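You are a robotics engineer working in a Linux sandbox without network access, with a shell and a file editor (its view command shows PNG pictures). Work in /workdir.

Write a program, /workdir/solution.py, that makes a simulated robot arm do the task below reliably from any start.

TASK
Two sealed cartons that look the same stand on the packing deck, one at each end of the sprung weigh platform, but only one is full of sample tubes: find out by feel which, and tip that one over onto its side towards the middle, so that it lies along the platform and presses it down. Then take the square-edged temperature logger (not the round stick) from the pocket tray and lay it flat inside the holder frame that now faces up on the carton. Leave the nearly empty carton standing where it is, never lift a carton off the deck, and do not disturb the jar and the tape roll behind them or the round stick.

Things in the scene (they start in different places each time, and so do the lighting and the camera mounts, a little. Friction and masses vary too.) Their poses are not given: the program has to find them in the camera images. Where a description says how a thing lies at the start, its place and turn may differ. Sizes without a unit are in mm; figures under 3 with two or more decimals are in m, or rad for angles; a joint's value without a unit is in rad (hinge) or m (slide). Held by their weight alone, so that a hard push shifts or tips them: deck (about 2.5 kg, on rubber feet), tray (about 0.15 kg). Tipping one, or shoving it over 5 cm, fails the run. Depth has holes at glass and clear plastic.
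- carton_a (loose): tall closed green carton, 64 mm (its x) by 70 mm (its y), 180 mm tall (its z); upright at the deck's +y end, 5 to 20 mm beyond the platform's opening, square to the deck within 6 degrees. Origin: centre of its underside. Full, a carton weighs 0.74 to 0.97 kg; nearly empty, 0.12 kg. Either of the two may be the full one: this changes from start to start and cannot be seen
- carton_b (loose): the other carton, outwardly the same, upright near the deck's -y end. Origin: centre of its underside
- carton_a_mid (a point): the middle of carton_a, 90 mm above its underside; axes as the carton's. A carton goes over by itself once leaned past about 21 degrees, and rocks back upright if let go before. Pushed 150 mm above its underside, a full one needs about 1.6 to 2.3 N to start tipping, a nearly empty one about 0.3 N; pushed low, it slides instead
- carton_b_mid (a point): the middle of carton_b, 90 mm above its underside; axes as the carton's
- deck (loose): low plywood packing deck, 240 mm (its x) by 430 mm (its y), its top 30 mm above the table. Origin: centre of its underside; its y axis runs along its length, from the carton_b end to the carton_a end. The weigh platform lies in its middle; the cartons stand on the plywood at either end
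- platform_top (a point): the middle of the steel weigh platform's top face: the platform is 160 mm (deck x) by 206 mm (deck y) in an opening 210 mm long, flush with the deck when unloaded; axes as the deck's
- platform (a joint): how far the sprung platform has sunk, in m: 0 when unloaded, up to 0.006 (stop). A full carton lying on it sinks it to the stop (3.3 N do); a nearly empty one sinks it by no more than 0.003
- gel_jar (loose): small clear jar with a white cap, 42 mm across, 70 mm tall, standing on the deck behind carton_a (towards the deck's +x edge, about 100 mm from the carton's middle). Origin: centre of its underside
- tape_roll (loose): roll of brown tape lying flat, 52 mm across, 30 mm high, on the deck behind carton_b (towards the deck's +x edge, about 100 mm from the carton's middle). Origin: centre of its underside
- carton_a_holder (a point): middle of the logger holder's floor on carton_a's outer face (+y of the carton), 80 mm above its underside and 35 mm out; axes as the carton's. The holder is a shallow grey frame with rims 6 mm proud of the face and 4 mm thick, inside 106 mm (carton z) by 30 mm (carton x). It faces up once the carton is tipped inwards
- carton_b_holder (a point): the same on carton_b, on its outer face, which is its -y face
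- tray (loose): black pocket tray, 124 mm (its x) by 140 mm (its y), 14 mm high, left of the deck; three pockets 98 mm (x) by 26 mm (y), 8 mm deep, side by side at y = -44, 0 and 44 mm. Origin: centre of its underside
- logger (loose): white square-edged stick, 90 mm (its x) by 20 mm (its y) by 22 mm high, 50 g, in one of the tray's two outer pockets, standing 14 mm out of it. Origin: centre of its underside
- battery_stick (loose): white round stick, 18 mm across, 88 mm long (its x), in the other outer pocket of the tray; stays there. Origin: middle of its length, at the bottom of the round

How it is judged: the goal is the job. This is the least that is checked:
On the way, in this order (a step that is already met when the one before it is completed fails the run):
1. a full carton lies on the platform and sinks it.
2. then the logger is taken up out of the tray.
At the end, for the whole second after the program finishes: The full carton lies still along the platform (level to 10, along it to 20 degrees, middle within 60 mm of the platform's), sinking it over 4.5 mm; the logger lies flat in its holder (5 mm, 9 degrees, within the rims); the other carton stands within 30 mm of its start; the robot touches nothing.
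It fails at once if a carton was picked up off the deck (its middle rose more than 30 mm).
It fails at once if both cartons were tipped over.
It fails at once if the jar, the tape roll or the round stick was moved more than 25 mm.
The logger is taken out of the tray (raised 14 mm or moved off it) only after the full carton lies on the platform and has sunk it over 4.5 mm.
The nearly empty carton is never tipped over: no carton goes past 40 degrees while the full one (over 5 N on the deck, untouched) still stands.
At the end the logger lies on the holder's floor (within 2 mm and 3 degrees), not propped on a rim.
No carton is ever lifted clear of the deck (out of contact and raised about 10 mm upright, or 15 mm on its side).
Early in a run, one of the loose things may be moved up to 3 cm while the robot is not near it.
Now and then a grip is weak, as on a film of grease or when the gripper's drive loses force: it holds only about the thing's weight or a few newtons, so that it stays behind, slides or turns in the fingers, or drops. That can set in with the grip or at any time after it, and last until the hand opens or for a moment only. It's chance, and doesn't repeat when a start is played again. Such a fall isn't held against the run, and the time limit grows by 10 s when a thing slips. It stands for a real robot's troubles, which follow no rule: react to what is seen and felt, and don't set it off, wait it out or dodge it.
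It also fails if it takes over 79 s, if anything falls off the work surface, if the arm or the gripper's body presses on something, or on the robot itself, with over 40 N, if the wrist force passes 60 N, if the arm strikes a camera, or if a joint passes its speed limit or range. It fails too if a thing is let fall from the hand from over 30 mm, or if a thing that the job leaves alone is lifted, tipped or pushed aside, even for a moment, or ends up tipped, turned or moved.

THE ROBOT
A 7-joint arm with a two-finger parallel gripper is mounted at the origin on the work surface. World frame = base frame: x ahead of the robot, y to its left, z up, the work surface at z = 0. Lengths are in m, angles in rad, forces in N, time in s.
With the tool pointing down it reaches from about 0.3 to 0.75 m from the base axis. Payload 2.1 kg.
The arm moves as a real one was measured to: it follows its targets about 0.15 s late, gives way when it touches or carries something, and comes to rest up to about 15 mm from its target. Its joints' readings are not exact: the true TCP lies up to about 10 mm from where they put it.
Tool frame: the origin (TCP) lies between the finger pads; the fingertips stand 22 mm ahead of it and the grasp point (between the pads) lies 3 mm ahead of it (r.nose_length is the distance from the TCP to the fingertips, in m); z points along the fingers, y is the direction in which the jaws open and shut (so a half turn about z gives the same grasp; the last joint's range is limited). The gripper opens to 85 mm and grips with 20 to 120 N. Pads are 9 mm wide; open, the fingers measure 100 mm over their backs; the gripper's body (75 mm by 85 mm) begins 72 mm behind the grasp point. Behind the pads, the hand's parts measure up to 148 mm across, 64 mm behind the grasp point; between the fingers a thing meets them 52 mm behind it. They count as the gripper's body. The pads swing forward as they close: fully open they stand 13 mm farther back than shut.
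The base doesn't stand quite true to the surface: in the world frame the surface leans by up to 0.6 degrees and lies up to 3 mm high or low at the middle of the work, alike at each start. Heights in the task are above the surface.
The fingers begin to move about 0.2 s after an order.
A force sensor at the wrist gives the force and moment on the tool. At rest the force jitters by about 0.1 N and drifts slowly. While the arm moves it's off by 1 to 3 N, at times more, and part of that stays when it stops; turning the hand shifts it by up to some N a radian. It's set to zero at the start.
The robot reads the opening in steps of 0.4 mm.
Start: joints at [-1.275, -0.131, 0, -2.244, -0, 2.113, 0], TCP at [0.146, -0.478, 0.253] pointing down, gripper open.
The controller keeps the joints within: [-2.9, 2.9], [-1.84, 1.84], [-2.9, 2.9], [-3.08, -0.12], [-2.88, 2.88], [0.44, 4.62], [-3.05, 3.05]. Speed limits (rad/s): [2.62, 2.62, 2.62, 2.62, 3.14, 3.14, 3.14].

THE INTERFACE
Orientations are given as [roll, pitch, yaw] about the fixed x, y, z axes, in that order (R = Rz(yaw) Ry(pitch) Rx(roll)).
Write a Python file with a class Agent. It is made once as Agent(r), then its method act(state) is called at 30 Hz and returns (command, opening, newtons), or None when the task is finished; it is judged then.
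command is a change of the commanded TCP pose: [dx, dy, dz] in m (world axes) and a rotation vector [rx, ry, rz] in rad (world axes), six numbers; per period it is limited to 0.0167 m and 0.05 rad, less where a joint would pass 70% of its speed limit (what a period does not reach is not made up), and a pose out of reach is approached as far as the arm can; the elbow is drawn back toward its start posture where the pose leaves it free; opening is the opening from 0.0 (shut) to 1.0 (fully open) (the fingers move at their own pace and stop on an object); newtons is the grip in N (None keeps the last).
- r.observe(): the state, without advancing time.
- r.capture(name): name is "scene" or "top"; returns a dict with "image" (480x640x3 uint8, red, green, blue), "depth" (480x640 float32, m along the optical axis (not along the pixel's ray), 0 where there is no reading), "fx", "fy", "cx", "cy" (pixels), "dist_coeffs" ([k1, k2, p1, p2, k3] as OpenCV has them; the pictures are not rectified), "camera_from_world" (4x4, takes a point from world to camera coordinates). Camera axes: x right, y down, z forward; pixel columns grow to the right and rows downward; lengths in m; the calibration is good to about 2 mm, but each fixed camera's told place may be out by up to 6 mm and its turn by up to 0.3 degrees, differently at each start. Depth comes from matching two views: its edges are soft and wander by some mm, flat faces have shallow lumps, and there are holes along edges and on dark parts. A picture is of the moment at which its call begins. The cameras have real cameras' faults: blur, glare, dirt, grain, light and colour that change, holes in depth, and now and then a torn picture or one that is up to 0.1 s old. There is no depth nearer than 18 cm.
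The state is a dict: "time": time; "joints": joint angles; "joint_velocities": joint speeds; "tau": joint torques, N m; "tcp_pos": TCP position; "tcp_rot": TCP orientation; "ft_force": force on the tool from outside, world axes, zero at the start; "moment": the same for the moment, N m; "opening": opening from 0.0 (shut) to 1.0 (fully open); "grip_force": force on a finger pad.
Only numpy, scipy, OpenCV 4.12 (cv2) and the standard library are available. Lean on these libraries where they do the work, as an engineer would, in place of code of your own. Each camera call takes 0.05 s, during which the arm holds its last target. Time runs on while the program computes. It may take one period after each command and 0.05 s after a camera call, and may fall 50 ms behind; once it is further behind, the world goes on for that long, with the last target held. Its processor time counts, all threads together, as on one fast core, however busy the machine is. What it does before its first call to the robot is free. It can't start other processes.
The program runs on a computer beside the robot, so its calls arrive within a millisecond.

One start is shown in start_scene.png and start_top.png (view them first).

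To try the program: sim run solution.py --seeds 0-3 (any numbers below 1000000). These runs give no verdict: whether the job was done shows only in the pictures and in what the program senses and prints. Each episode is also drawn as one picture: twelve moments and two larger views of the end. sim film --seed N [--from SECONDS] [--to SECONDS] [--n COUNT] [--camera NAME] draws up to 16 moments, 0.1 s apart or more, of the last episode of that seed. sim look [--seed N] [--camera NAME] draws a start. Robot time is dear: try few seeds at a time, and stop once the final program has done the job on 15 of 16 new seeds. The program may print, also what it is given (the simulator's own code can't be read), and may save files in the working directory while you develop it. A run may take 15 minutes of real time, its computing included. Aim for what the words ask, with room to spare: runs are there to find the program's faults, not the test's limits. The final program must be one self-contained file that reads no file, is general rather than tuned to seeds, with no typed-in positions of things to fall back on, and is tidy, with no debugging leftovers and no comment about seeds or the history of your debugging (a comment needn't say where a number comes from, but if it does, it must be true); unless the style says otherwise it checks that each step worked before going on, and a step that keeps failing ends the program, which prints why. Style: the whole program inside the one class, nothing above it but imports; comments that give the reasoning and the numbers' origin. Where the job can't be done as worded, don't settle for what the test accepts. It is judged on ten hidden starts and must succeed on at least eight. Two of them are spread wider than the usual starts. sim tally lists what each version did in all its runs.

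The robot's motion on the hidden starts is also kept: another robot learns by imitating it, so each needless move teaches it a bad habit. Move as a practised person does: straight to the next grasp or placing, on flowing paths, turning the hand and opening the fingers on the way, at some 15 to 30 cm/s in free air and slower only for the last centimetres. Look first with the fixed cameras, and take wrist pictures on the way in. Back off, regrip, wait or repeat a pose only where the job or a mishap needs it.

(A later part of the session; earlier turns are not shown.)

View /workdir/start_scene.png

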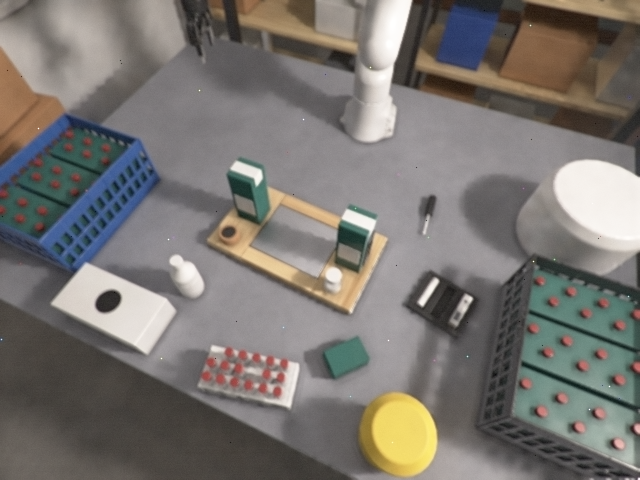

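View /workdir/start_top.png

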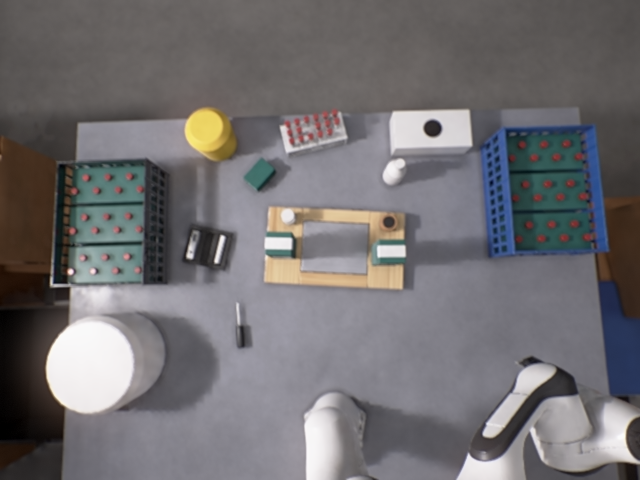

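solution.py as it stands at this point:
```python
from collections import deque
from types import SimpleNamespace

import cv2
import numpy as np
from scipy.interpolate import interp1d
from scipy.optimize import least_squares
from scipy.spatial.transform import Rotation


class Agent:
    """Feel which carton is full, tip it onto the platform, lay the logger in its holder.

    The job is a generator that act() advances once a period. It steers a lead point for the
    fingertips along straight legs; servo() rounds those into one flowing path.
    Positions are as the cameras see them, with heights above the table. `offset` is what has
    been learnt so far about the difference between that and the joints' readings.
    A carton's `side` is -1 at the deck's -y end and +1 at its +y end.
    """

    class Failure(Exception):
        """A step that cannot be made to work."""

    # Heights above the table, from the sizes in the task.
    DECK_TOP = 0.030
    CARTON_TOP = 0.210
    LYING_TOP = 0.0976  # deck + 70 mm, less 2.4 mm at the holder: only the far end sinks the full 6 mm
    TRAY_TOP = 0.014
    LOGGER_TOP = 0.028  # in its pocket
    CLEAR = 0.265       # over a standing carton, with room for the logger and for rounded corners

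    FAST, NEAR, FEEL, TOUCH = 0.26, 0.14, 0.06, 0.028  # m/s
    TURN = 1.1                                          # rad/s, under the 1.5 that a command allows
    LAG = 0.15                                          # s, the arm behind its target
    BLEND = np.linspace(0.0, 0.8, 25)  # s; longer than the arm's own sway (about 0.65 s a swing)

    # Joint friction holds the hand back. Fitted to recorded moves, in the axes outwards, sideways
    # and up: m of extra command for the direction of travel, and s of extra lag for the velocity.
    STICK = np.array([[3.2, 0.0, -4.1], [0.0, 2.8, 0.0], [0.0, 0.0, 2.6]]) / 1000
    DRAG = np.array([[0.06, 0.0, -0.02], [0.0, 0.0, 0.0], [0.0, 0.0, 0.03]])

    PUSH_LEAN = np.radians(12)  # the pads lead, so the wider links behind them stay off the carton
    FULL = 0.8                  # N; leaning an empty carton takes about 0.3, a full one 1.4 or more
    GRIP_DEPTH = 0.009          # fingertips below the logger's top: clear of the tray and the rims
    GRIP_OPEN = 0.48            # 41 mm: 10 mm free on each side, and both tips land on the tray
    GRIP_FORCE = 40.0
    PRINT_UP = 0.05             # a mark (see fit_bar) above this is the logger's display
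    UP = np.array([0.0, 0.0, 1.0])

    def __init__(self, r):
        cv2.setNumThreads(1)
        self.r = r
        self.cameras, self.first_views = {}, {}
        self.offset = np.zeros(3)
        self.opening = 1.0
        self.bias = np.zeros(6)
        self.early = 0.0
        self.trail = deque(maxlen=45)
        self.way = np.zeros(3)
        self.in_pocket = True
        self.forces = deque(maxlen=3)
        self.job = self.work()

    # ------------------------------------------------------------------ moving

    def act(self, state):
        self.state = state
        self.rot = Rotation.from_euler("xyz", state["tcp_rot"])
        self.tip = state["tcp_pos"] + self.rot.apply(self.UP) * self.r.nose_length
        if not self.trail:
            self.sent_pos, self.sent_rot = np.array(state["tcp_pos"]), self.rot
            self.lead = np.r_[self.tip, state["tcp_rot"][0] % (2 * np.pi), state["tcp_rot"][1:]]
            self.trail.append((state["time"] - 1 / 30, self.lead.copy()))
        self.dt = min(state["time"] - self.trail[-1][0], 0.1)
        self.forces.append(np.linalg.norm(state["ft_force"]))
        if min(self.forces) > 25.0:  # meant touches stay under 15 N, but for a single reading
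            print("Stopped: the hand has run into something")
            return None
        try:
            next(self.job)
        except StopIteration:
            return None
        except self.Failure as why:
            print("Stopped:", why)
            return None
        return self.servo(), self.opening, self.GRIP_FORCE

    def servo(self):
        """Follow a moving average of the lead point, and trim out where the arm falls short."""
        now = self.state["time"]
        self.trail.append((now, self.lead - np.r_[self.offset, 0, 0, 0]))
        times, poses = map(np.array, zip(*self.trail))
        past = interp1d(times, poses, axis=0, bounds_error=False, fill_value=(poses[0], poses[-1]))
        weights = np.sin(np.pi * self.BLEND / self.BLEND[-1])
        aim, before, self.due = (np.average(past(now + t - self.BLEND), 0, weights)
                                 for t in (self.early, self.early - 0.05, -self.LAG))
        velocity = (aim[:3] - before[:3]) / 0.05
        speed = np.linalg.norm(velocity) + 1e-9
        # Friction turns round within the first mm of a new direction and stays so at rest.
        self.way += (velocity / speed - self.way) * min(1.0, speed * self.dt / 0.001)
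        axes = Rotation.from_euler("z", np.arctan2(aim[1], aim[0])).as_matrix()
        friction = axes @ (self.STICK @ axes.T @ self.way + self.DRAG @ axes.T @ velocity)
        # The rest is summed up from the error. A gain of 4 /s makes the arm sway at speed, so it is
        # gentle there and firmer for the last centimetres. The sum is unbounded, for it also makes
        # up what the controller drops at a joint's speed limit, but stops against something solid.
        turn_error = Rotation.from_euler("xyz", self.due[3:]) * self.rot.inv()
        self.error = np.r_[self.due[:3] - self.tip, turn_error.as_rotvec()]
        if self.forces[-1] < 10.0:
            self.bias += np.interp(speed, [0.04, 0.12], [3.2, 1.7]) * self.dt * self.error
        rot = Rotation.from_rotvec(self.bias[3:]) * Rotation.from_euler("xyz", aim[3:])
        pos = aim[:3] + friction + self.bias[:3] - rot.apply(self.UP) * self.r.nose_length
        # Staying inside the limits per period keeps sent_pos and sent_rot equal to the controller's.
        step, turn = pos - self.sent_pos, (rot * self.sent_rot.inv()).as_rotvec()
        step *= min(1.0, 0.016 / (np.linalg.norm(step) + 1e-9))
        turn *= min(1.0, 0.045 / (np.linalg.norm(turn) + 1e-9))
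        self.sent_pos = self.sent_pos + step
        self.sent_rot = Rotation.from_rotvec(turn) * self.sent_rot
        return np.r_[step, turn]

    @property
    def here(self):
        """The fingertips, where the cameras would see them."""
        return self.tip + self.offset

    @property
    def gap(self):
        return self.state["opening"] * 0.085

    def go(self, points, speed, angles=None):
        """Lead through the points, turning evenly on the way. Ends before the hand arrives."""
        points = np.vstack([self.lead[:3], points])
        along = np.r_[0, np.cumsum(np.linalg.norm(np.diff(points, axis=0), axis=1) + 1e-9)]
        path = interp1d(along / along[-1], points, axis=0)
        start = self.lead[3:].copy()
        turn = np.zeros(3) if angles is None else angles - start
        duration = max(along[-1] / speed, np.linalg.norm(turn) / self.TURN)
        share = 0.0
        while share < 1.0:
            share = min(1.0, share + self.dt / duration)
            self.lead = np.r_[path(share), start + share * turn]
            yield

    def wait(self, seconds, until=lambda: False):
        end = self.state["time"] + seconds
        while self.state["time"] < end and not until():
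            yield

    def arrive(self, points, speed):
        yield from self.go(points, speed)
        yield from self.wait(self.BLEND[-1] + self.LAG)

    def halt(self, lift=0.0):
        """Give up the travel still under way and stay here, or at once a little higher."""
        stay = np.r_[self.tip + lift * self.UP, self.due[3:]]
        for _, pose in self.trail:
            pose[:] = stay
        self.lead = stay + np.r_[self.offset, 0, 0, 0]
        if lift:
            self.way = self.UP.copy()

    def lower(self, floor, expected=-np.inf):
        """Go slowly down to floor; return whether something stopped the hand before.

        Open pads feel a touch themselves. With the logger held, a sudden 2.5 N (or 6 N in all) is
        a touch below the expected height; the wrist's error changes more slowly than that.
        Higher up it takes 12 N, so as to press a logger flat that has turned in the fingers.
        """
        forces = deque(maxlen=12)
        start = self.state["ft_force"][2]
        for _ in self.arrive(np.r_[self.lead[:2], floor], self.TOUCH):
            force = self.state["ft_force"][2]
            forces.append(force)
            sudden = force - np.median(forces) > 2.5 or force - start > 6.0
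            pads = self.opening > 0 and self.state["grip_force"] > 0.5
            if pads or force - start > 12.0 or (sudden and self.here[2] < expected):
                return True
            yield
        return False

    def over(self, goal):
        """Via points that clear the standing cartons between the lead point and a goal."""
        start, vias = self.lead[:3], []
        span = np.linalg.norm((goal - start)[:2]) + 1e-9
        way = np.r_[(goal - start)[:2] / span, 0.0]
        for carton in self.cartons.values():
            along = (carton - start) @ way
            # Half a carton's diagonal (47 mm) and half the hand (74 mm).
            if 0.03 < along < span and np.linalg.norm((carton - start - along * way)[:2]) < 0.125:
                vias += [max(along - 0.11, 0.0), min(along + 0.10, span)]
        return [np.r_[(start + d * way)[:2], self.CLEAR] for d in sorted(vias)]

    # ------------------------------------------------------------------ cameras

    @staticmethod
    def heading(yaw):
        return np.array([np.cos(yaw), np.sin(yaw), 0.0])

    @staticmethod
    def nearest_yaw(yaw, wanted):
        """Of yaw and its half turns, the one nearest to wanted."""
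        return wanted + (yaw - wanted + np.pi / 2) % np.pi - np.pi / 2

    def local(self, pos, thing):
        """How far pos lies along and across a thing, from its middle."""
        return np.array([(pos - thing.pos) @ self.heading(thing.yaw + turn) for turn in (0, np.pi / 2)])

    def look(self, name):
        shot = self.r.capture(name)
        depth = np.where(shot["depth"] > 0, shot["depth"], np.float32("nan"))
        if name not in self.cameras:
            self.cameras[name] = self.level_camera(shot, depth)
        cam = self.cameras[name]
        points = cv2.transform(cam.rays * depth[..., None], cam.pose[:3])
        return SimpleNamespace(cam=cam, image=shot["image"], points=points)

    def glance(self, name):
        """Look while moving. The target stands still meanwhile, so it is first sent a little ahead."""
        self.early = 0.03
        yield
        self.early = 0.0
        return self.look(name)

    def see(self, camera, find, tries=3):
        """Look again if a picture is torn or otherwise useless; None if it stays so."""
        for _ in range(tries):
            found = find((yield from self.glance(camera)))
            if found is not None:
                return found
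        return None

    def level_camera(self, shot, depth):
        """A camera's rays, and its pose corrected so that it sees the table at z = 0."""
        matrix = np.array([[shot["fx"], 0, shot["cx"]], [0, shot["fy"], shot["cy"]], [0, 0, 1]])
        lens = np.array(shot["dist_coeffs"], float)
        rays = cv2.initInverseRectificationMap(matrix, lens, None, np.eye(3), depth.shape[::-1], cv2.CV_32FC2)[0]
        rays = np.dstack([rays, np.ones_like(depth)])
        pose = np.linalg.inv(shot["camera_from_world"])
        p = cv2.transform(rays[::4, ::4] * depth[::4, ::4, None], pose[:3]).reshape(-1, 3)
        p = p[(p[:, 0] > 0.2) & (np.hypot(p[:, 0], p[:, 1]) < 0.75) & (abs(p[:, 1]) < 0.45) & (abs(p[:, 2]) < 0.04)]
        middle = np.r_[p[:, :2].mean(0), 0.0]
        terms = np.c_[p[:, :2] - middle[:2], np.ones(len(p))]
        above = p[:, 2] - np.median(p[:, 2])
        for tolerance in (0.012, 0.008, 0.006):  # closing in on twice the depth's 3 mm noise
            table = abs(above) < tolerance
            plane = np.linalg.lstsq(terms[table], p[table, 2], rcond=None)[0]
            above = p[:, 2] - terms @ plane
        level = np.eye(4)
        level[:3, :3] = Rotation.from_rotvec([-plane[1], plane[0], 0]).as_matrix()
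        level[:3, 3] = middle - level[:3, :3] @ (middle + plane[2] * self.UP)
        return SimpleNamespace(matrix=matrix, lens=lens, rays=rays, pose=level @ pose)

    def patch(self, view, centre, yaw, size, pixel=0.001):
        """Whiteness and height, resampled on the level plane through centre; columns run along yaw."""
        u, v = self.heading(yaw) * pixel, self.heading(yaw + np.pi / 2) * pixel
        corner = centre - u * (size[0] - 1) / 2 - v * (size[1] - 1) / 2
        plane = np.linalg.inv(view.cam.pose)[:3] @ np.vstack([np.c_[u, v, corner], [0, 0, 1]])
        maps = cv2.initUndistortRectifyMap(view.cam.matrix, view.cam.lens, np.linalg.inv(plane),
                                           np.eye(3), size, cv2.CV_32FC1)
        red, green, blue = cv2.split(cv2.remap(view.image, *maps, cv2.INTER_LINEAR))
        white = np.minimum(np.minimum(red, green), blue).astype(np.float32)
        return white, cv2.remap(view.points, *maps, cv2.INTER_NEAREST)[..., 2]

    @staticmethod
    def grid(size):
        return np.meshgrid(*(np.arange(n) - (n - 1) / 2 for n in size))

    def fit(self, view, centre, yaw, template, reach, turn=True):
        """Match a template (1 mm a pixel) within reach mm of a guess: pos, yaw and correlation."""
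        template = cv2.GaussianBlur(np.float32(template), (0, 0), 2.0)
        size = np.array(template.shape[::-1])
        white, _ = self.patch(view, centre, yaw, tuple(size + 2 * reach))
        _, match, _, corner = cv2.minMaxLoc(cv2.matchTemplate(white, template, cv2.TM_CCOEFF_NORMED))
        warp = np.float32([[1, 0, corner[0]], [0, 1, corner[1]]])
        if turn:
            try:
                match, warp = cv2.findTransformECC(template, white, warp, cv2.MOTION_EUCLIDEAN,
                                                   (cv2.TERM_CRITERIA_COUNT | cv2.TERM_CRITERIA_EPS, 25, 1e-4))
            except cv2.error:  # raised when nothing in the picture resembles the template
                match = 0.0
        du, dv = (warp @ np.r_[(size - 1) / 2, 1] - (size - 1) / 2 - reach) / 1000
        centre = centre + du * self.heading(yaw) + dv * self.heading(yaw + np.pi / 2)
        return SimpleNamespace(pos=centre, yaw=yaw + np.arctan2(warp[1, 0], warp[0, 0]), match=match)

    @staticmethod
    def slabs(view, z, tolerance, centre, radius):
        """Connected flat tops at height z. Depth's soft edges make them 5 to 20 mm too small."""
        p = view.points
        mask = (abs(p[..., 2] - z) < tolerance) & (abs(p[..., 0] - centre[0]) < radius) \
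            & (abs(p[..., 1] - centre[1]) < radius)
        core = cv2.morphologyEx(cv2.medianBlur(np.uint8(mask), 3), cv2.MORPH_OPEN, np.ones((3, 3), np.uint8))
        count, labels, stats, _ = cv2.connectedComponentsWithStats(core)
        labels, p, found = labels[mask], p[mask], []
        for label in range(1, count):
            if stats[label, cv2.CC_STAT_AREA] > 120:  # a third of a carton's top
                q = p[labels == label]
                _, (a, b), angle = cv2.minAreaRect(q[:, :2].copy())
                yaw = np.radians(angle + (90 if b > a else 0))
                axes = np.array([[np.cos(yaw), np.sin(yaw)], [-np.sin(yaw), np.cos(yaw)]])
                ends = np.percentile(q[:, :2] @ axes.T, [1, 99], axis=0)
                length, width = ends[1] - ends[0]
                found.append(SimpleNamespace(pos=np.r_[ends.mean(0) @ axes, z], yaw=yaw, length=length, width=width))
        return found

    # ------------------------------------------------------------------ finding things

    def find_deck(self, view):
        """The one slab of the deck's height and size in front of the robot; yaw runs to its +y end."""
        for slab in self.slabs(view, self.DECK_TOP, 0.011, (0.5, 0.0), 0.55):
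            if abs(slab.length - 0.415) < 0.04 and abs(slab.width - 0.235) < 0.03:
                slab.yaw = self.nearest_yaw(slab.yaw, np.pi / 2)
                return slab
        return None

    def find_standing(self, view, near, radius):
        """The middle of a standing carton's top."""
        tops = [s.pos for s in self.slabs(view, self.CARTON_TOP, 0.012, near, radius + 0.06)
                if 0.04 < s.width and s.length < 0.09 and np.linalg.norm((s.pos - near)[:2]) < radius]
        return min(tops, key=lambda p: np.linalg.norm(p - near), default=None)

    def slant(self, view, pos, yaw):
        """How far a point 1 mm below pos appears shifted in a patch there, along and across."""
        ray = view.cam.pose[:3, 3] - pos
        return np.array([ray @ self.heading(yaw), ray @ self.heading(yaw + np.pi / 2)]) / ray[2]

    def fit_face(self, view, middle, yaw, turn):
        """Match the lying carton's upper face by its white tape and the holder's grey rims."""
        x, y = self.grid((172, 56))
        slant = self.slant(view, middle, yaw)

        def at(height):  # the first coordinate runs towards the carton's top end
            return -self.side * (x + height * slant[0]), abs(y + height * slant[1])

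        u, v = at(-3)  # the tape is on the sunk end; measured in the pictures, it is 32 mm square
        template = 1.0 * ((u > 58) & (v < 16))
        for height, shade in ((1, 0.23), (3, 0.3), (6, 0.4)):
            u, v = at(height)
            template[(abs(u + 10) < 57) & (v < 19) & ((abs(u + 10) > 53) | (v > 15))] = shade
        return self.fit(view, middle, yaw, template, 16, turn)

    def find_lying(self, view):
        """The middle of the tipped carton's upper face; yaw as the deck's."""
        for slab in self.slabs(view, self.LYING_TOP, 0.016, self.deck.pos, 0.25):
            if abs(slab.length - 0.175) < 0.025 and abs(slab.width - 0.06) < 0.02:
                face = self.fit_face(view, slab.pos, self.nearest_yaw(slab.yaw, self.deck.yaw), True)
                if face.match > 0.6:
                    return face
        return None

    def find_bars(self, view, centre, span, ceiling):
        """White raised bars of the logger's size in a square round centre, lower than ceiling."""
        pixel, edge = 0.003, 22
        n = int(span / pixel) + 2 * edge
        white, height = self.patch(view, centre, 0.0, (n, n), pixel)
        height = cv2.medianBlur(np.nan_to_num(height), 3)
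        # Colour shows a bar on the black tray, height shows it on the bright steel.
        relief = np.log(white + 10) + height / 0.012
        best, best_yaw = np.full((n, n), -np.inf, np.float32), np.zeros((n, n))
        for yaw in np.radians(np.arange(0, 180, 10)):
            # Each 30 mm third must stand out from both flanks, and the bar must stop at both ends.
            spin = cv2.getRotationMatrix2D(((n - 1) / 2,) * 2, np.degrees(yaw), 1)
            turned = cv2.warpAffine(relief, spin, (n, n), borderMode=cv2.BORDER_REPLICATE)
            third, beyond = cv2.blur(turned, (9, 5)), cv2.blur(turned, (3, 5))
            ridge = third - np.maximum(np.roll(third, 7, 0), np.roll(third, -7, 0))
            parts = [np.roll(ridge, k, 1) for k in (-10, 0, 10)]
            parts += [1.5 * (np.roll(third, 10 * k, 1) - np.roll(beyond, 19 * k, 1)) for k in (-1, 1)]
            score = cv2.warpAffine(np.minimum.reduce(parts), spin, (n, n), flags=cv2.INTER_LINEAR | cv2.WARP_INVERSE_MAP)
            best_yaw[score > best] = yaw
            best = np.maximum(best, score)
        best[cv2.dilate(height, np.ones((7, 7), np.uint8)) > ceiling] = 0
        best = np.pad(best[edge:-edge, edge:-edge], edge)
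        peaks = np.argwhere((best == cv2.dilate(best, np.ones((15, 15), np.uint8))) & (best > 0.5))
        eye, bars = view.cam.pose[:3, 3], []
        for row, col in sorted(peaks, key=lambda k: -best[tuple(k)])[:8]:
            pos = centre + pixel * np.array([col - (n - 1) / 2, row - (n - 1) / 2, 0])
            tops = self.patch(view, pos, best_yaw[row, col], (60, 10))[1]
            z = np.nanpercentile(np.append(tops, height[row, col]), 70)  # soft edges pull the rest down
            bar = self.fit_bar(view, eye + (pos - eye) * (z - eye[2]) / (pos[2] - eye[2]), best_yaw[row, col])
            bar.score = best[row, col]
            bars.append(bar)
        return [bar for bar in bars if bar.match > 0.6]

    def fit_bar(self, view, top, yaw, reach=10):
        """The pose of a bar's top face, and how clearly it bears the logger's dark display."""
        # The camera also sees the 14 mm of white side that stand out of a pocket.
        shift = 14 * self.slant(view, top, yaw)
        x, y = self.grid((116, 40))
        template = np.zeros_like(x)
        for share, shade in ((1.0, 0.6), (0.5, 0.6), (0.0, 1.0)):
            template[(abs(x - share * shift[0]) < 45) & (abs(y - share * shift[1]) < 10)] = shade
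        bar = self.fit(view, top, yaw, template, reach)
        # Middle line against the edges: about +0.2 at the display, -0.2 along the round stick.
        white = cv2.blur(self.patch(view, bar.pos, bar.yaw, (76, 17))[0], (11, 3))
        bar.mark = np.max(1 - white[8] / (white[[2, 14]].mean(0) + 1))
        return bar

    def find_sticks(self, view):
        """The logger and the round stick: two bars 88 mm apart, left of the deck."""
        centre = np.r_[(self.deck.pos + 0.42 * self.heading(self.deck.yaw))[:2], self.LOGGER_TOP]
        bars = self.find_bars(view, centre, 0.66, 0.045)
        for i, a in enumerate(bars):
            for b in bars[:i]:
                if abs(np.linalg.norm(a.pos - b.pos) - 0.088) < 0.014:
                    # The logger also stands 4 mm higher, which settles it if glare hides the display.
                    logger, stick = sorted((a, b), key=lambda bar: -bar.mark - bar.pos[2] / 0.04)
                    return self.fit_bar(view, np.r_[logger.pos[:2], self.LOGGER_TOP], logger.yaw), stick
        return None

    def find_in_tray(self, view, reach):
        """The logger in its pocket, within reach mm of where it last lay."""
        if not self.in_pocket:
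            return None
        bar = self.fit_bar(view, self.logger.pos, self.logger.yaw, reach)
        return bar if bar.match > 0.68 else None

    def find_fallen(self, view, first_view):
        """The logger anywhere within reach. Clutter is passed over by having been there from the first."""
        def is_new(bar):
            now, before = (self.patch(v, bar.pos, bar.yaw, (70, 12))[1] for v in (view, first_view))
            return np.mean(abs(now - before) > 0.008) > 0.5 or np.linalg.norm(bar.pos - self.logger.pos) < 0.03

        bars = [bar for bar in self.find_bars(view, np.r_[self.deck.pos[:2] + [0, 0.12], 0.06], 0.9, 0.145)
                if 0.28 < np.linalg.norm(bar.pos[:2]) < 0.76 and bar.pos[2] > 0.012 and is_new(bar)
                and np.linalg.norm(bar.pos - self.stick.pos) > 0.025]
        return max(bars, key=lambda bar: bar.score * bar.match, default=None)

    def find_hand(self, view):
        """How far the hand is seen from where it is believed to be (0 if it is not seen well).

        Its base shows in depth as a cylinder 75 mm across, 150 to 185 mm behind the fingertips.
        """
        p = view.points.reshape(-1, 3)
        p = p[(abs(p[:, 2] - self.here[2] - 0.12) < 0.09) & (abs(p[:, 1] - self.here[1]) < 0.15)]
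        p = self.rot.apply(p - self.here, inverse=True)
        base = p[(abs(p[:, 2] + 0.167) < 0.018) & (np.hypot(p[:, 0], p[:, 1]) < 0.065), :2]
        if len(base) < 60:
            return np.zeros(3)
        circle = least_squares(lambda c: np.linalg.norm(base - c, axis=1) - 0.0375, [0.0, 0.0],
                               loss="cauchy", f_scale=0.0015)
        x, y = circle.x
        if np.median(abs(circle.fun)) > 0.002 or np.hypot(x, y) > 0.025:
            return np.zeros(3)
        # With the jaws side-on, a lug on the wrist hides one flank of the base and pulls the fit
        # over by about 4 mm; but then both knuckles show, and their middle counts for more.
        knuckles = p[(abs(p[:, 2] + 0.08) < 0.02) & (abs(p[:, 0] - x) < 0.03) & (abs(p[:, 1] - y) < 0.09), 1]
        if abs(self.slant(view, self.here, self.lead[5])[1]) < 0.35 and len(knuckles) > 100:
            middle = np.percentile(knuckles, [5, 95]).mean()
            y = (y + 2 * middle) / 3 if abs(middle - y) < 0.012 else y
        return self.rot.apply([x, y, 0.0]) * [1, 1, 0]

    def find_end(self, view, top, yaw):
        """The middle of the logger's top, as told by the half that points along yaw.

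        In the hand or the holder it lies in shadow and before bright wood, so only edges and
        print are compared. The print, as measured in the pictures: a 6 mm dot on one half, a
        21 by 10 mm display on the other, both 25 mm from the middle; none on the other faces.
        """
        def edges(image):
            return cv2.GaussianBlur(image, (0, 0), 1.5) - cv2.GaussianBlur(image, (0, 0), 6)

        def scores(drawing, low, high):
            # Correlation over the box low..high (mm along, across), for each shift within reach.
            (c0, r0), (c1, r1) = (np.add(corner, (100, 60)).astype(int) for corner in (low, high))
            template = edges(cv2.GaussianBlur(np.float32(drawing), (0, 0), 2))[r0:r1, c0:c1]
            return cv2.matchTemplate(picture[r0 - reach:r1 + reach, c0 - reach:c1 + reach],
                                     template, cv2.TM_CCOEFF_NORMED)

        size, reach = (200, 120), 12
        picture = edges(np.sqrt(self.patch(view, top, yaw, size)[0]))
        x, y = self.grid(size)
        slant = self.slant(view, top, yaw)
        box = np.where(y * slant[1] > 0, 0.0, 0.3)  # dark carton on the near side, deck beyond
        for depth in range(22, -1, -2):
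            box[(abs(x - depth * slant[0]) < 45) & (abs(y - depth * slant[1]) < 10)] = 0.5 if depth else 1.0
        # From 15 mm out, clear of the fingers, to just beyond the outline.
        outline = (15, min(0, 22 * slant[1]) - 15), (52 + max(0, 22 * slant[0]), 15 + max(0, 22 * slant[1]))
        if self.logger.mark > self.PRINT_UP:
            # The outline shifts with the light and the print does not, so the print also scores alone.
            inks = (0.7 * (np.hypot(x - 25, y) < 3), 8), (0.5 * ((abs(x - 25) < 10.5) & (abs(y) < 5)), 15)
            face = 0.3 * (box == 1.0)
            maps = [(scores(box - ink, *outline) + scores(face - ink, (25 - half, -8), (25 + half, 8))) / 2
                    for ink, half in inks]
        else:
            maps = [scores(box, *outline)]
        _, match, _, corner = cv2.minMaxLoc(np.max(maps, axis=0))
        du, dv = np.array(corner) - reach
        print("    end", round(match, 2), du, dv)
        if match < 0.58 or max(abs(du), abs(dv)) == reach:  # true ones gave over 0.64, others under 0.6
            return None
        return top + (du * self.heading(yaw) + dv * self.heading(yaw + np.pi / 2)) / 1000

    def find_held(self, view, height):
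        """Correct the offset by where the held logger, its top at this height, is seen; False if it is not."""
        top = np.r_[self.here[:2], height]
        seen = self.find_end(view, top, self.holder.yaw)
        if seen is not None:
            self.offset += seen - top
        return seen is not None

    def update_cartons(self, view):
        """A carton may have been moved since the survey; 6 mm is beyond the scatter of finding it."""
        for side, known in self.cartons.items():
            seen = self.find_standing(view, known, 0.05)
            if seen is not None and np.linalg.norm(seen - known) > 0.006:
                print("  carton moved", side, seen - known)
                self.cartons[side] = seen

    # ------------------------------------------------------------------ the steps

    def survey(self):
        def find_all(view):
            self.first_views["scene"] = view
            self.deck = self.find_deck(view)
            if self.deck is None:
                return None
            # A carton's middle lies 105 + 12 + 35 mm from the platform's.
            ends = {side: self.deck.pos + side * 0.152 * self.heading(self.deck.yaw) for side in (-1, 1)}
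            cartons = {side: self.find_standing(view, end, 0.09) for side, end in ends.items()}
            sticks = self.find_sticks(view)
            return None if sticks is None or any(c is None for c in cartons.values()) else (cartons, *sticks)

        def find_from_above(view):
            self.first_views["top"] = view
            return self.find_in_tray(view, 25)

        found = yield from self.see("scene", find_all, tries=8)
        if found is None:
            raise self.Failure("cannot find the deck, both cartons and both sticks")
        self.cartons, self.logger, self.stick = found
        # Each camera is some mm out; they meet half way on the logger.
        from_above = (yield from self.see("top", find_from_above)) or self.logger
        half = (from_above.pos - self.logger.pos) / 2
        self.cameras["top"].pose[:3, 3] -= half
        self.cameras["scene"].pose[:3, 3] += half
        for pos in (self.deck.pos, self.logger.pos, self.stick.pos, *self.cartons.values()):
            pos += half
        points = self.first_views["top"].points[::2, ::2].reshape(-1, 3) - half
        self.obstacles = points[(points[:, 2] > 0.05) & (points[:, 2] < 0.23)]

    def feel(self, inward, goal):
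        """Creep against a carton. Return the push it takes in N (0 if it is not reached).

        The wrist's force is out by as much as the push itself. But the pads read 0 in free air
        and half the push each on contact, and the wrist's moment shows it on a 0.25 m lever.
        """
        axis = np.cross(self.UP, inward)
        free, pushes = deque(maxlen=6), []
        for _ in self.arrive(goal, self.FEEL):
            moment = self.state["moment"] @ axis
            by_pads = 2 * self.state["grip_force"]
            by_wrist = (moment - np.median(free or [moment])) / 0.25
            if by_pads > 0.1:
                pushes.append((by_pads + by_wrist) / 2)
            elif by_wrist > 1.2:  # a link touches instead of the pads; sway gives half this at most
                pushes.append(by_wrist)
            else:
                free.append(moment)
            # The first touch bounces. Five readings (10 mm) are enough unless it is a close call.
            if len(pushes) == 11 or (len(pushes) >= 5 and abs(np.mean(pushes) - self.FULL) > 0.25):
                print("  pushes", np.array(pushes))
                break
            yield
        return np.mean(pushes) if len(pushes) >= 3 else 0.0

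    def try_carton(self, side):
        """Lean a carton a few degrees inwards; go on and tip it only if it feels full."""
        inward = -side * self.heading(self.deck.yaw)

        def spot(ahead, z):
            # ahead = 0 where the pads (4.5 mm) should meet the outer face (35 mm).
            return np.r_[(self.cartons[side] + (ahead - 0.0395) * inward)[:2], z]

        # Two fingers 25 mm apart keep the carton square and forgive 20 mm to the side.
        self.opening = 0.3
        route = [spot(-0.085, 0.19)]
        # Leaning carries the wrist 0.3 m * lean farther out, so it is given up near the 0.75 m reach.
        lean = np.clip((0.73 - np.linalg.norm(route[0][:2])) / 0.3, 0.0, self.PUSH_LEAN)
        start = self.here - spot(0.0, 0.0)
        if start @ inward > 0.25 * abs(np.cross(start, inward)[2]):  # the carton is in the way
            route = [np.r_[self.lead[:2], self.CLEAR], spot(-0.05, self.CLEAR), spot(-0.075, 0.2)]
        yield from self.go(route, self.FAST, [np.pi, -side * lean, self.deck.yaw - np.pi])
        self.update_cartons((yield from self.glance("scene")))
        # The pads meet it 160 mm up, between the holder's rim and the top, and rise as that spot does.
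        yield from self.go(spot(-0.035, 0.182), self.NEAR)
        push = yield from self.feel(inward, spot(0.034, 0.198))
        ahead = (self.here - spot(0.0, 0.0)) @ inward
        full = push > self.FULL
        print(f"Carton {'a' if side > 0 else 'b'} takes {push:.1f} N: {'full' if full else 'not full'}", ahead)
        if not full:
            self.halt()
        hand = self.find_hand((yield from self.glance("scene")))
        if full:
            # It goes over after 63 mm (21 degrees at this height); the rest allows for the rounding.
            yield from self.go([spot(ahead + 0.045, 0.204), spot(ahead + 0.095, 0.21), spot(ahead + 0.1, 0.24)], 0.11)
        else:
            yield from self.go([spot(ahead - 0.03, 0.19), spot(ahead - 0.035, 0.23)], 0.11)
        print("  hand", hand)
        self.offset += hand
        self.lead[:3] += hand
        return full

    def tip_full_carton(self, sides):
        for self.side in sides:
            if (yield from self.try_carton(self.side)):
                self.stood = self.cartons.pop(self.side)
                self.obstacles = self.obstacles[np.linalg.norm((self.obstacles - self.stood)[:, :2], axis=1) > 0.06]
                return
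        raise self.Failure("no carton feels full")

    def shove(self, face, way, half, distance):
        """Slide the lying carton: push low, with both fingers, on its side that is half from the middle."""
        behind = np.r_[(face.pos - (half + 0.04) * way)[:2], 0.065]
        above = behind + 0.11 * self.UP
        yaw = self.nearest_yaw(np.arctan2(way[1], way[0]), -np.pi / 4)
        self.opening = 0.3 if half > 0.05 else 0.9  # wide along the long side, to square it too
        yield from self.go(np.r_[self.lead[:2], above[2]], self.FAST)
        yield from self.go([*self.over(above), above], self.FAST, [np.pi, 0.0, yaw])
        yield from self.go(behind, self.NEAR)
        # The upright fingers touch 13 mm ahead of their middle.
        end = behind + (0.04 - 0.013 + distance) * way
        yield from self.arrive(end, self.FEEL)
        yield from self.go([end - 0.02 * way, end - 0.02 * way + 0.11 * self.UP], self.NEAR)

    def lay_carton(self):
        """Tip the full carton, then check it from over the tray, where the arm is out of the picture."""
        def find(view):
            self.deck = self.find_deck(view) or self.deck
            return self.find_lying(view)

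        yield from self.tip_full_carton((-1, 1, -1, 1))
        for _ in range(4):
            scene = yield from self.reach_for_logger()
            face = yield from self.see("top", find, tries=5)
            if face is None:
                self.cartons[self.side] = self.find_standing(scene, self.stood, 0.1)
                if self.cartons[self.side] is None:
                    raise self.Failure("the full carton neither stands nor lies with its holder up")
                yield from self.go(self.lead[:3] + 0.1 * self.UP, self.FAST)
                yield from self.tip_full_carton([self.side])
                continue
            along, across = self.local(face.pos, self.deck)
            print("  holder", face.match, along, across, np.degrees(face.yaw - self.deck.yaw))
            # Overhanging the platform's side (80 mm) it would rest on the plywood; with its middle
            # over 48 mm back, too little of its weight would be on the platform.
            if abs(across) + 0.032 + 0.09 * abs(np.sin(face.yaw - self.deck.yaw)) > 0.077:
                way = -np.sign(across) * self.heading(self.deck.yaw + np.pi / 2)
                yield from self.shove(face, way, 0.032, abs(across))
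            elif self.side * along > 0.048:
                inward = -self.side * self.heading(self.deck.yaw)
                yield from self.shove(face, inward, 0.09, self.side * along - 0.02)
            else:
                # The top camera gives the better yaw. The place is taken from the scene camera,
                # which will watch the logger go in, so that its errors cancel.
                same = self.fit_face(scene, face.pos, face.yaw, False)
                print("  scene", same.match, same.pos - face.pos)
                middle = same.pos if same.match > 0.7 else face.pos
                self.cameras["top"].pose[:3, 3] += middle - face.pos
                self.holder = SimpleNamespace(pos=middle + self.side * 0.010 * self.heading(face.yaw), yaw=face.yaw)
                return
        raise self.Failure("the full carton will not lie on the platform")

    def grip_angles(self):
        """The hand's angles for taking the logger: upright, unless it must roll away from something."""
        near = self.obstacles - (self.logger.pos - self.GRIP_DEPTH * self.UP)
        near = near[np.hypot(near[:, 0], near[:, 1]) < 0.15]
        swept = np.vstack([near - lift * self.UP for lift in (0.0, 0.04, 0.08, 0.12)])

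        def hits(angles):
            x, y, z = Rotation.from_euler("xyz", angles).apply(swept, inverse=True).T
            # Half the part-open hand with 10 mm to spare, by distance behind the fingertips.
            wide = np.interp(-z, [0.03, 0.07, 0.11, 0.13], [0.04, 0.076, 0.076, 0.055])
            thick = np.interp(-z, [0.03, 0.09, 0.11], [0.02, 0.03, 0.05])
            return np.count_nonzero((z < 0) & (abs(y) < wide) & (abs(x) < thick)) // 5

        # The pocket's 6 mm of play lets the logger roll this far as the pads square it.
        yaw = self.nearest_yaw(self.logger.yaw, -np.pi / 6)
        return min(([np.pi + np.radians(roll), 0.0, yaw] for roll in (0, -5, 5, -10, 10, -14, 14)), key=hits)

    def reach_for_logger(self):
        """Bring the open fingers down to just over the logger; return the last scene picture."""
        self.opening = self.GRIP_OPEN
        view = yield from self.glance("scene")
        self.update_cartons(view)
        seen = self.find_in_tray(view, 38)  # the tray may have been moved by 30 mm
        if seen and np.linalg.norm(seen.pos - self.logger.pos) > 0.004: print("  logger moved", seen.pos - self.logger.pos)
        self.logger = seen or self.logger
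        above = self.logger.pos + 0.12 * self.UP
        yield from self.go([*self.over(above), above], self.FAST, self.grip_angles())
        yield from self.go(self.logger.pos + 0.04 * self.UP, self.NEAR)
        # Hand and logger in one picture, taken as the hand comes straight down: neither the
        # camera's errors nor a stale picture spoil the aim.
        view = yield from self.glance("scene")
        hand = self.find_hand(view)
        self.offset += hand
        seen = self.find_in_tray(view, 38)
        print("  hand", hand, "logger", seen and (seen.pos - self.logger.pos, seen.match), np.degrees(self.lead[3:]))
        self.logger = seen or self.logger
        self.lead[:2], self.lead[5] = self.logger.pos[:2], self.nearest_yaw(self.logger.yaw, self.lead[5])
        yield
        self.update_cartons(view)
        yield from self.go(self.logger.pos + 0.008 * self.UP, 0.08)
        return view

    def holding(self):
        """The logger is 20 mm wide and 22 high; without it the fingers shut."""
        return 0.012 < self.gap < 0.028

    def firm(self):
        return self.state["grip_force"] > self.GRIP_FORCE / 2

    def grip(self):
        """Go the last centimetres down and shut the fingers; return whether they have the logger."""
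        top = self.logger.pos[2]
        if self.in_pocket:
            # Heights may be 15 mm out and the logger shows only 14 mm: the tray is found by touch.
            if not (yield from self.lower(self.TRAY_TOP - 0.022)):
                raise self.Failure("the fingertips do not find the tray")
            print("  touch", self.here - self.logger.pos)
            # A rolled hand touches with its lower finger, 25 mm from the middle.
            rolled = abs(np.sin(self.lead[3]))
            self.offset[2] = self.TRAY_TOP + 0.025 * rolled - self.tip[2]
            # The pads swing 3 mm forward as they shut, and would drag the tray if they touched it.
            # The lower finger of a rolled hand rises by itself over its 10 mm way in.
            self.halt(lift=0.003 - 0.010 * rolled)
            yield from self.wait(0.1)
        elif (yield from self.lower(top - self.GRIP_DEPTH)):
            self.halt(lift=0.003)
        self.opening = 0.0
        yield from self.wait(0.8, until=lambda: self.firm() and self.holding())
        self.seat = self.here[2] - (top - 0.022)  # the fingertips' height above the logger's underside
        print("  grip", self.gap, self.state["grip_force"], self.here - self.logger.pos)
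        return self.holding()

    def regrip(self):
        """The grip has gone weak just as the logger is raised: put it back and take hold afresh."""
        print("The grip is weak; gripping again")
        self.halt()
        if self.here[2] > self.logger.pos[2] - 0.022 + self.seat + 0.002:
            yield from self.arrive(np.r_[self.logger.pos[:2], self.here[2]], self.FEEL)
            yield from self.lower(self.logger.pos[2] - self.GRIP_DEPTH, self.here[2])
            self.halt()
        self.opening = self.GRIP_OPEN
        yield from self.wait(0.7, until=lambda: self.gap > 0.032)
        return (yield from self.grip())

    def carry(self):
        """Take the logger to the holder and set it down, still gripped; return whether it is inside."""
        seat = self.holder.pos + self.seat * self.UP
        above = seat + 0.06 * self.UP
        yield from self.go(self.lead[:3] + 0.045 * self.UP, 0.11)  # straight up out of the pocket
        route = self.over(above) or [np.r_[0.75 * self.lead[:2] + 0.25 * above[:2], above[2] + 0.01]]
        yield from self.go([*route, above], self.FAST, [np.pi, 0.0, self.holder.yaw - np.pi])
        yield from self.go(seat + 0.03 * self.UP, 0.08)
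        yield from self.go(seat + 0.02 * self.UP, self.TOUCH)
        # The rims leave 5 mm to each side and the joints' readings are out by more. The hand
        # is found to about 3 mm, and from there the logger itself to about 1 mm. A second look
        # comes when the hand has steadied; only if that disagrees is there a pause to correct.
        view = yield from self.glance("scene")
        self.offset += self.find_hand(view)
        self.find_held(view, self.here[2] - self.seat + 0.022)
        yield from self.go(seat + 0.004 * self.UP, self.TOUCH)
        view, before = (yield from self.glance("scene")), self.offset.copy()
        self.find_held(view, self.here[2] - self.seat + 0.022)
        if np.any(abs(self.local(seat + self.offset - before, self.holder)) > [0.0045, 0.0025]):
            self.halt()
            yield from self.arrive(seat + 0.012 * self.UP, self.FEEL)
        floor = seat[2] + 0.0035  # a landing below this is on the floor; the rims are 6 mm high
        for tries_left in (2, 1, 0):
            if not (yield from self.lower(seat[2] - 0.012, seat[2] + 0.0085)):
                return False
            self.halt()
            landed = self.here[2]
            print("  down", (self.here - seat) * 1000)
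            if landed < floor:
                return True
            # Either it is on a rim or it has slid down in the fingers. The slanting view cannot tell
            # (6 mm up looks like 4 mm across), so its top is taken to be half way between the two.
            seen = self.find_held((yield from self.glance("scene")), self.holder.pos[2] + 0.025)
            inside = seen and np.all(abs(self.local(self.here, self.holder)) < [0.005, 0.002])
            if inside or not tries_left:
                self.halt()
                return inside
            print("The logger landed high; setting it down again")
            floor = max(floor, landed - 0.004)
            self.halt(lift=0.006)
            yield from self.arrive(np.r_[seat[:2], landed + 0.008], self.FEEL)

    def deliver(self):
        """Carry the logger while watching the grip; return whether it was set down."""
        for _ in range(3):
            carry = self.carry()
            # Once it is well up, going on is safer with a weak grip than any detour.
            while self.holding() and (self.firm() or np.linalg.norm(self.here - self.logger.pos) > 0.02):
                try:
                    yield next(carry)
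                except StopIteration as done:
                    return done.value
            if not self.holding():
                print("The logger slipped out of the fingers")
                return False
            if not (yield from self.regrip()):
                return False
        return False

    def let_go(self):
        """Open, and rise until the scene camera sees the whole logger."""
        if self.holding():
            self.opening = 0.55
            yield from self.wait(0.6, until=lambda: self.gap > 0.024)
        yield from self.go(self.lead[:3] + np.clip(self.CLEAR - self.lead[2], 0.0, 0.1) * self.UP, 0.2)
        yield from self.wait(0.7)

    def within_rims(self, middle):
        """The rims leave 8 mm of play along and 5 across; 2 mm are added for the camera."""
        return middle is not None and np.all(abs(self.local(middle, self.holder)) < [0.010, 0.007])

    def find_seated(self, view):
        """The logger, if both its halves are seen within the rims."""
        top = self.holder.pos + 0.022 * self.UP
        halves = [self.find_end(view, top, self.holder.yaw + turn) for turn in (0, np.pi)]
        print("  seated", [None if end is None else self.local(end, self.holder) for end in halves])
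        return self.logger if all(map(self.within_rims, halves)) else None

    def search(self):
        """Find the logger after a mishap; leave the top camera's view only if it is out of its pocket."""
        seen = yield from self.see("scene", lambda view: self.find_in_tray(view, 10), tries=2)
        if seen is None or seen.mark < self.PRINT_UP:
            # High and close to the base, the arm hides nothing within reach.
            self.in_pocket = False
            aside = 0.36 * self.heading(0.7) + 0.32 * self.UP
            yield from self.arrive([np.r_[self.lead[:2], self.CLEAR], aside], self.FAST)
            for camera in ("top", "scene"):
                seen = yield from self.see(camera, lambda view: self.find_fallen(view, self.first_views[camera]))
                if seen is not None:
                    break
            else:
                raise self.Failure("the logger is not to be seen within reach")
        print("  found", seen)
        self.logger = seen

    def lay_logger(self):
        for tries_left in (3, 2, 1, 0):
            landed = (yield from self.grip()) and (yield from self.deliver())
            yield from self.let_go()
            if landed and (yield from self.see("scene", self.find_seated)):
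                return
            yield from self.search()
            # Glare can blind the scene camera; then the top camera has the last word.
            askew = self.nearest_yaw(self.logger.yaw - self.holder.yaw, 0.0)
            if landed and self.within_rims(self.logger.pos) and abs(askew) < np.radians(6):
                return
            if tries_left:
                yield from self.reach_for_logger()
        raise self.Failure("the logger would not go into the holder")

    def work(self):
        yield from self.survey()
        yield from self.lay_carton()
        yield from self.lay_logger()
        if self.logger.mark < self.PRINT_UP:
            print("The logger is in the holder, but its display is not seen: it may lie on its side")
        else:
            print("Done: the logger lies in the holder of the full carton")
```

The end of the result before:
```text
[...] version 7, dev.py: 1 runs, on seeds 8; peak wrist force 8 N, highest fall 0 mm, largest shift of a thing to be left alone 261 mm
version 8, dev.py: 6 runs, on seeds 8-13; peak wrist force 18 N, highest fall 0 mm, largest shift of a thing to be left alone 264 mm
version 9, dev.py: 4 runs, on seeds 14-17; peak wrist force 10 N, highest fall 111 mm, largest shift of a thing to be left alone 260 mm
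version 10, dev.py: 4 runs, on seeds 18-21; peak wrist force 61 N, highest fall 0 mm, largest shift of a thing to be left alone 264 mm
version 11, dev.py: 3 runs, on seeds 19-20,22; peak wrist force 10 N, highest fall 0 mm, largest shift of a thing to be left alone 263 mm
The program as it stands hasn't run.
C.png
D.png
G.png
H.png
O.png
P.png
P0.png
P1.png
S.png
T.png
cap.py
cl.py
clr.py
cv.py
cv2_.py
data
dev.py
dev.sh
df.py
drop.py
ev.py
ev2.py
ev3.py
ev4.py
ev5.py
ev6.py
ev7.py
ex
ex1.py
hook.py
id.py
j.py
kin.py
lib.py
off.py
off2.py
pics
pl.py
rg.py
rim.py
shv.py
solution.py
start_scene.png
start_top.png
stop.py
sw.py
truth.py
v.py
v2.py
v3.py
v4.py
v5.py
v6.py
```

```bash
cd /workdir && cp solution.py solution_debug.py && python3 - <<'E'
import re
s=open('solution.py').read()
s=re.sub(r'^ *print\("  +[a-z].*\n','',s,flags=re.M)
s=re.sub(r'^ *if seen and np.linalg.norm\(seen.pos - self.logger.pos\) > 0.004: print.*\n','',s,flags=re.M)
def rep(a,b):
    global s
    assert s.count(a)==1,a
    s=s.replace(a,b)
rep("""'not full'}", ahead)""","""'not full'}")""")
rep("self.error = np.r_","error = np.r_")
rep("* self.dt * self.error","* self.dt * error")
rep("""        seen = self.find_in_tray(view, 38)  # the tray may have been moved by 30 mm
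        self.logger = seen or self.logger
""","""        self.logger = self.find_in_tray(view, 38) or self.logger  # the tray may have been moved by 30 mm
""")
rep("""        hand = self.find_hand(view)
        self.offset += hand
        seen = self.find_in_tray(view, 38)
        self.logger = seen or self.logger
""","""        self.offset += self.find_hand(view)
        self.logger = self.find_in_tray(view, 38) or self.logger
""")
rep("""        if match < 0.58 or max(abs(du), abs(dv)) == reach:  # true ones gave over 0.64, others under 0.6
""","""        # Clutter scores up to about 0.6 and a true match seldom less; one on the search's edge is no peak.
        if match < 0.58 or max(abs(du), abs(dv)) == reach:
""")
rep('''"""Find the logger after a mishap; leave the top camera's view only if it is out of its pocket."""''',
    '''"""Find the logger after a mishap. The arm steps out of the cameras' way only if the pocket is empty."""''')
rep("""        self.offset += hand
        self.lead[:3] += hand
""","""        # The correction is for later moves; shifting the lead point too leaves this push as it is.
        self.offset += hand
        self.lead[:3] += hand
""")
rep("""        self.r = r
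        self.cameras, self.first_views = {}, {}
        self.offset = np.zeros(3)
        self.opening = 1.0
        self.bias = np.zeros(6)
        self.early = 0.0
        self.trail = deque(maxlen=45)
        self.way = np.zeros(3)
        self.in_pocket = True
        self.forces = deque(maxlen=3)
""","""        self.r = r
        self.cameras, self.first_views = {}, {}
        self.offset = np.zeros(3)
        self.opening = 1.0
        self.bias = np.zeros(6)        # summed-up following error, added to the command
        self.early = 0.0               # s by which the command runs ahead
        self.trail = deque(maxlen=45)  # the lead point's last 1.5 s, enough for BLEND and LAG
        self.way = np.zeros(3)         # the last direction of travel
        self.in_pocket = True
        self.forces = deque(maxlen=3)
""")
open('solution.py','w').write(s)
E
grep -n 'print(' solution.py; python3 -m pyflakes solution.py 2>&1 | head; awk 'length>120' solution.py; diff solution_debug.py solution.py | grep -c .; sim run solution.py --seeds 100-103
```

```text
77:            print("Stopped: the hand has run into something")
84:            print("Stopped:", why)
585:        print(f"Carton {'a' if side > 0 else 'b'} takes {push:.1f} N: {'full' if full else 'not full'}")
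724:        print("The grip is weak; gripping again")
770:            print("The logger landed high; setting it down again")
786:                print("The logger slipped out of the fingers")
846:            print("The logger is in the holder, but its display is not seen: it may lie on its side")
848:            print("Done: the logger lies in the holder of the full carton")
            score = cv2.warpAffine(np.minimum.reduce(parts), spin, (n, n), flags=cv2.INTER_LINEAR | cv2.WARP_INVERSE_MAP)
69
seed 100: ran (15.96 s, 0.06 s of it while the program computed)
  peaks (forces smoothed over 0.04 s; joint_speed as a share of its limit): {'wrist_N': 8.84, 'joint_speed': 0.32}
  printed:
    Carton b takes 1.5 N: full
    Done: the logger lies in the holder of the full carton
seed 101: ran (16.98 s, 0.05 s of it while the program computed)
  peaks (forces smoothed over 0.04 s; joint_speed as a share of its limit): {'wrist_N': 8.03, 'joint_speed': 0.39}
  printed:
    Carton b takes 1.9 N: full
    Done: the logger lies in the holder of the full carton
seed 102: ran (16.42 s, 0.06 s of it while the program computed)
  peaks (forces smoothed over 0.04 s; joint_speed as a share of its limit): {'wrist_N': 7.61, 'joint_speed': 0.24}
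  printed:
    Carton b takes 1.4 N: full
    Done: the logger lies in the holder of the full carton
seed 103: ran (20.77 s)
  peaks (forces smoothed over 0.04 s; joint_speed as a share of its limit): {'wrist_N': 6.76, 'joint_speed': 0.41}
  printed:
    Carton b takes 0.3 N: not full
    Carton a takes 1.8 N: full
    Done: the logger lies in the holder of the full carton
seed 100 drawn, picture: /workdir/pics/film_46_100.png
seed 101 drawn, picture: /workdir/pics/film_46_101.png
seed 102 drawn, picture: /workdir/pics/film_46_102.png
seed 103 drawn, picture: /workdir/pics/film_46_103.png
4 run
```

View /workdir/pics/film_46_100.png

View /workdir/pics/film_46_103.png

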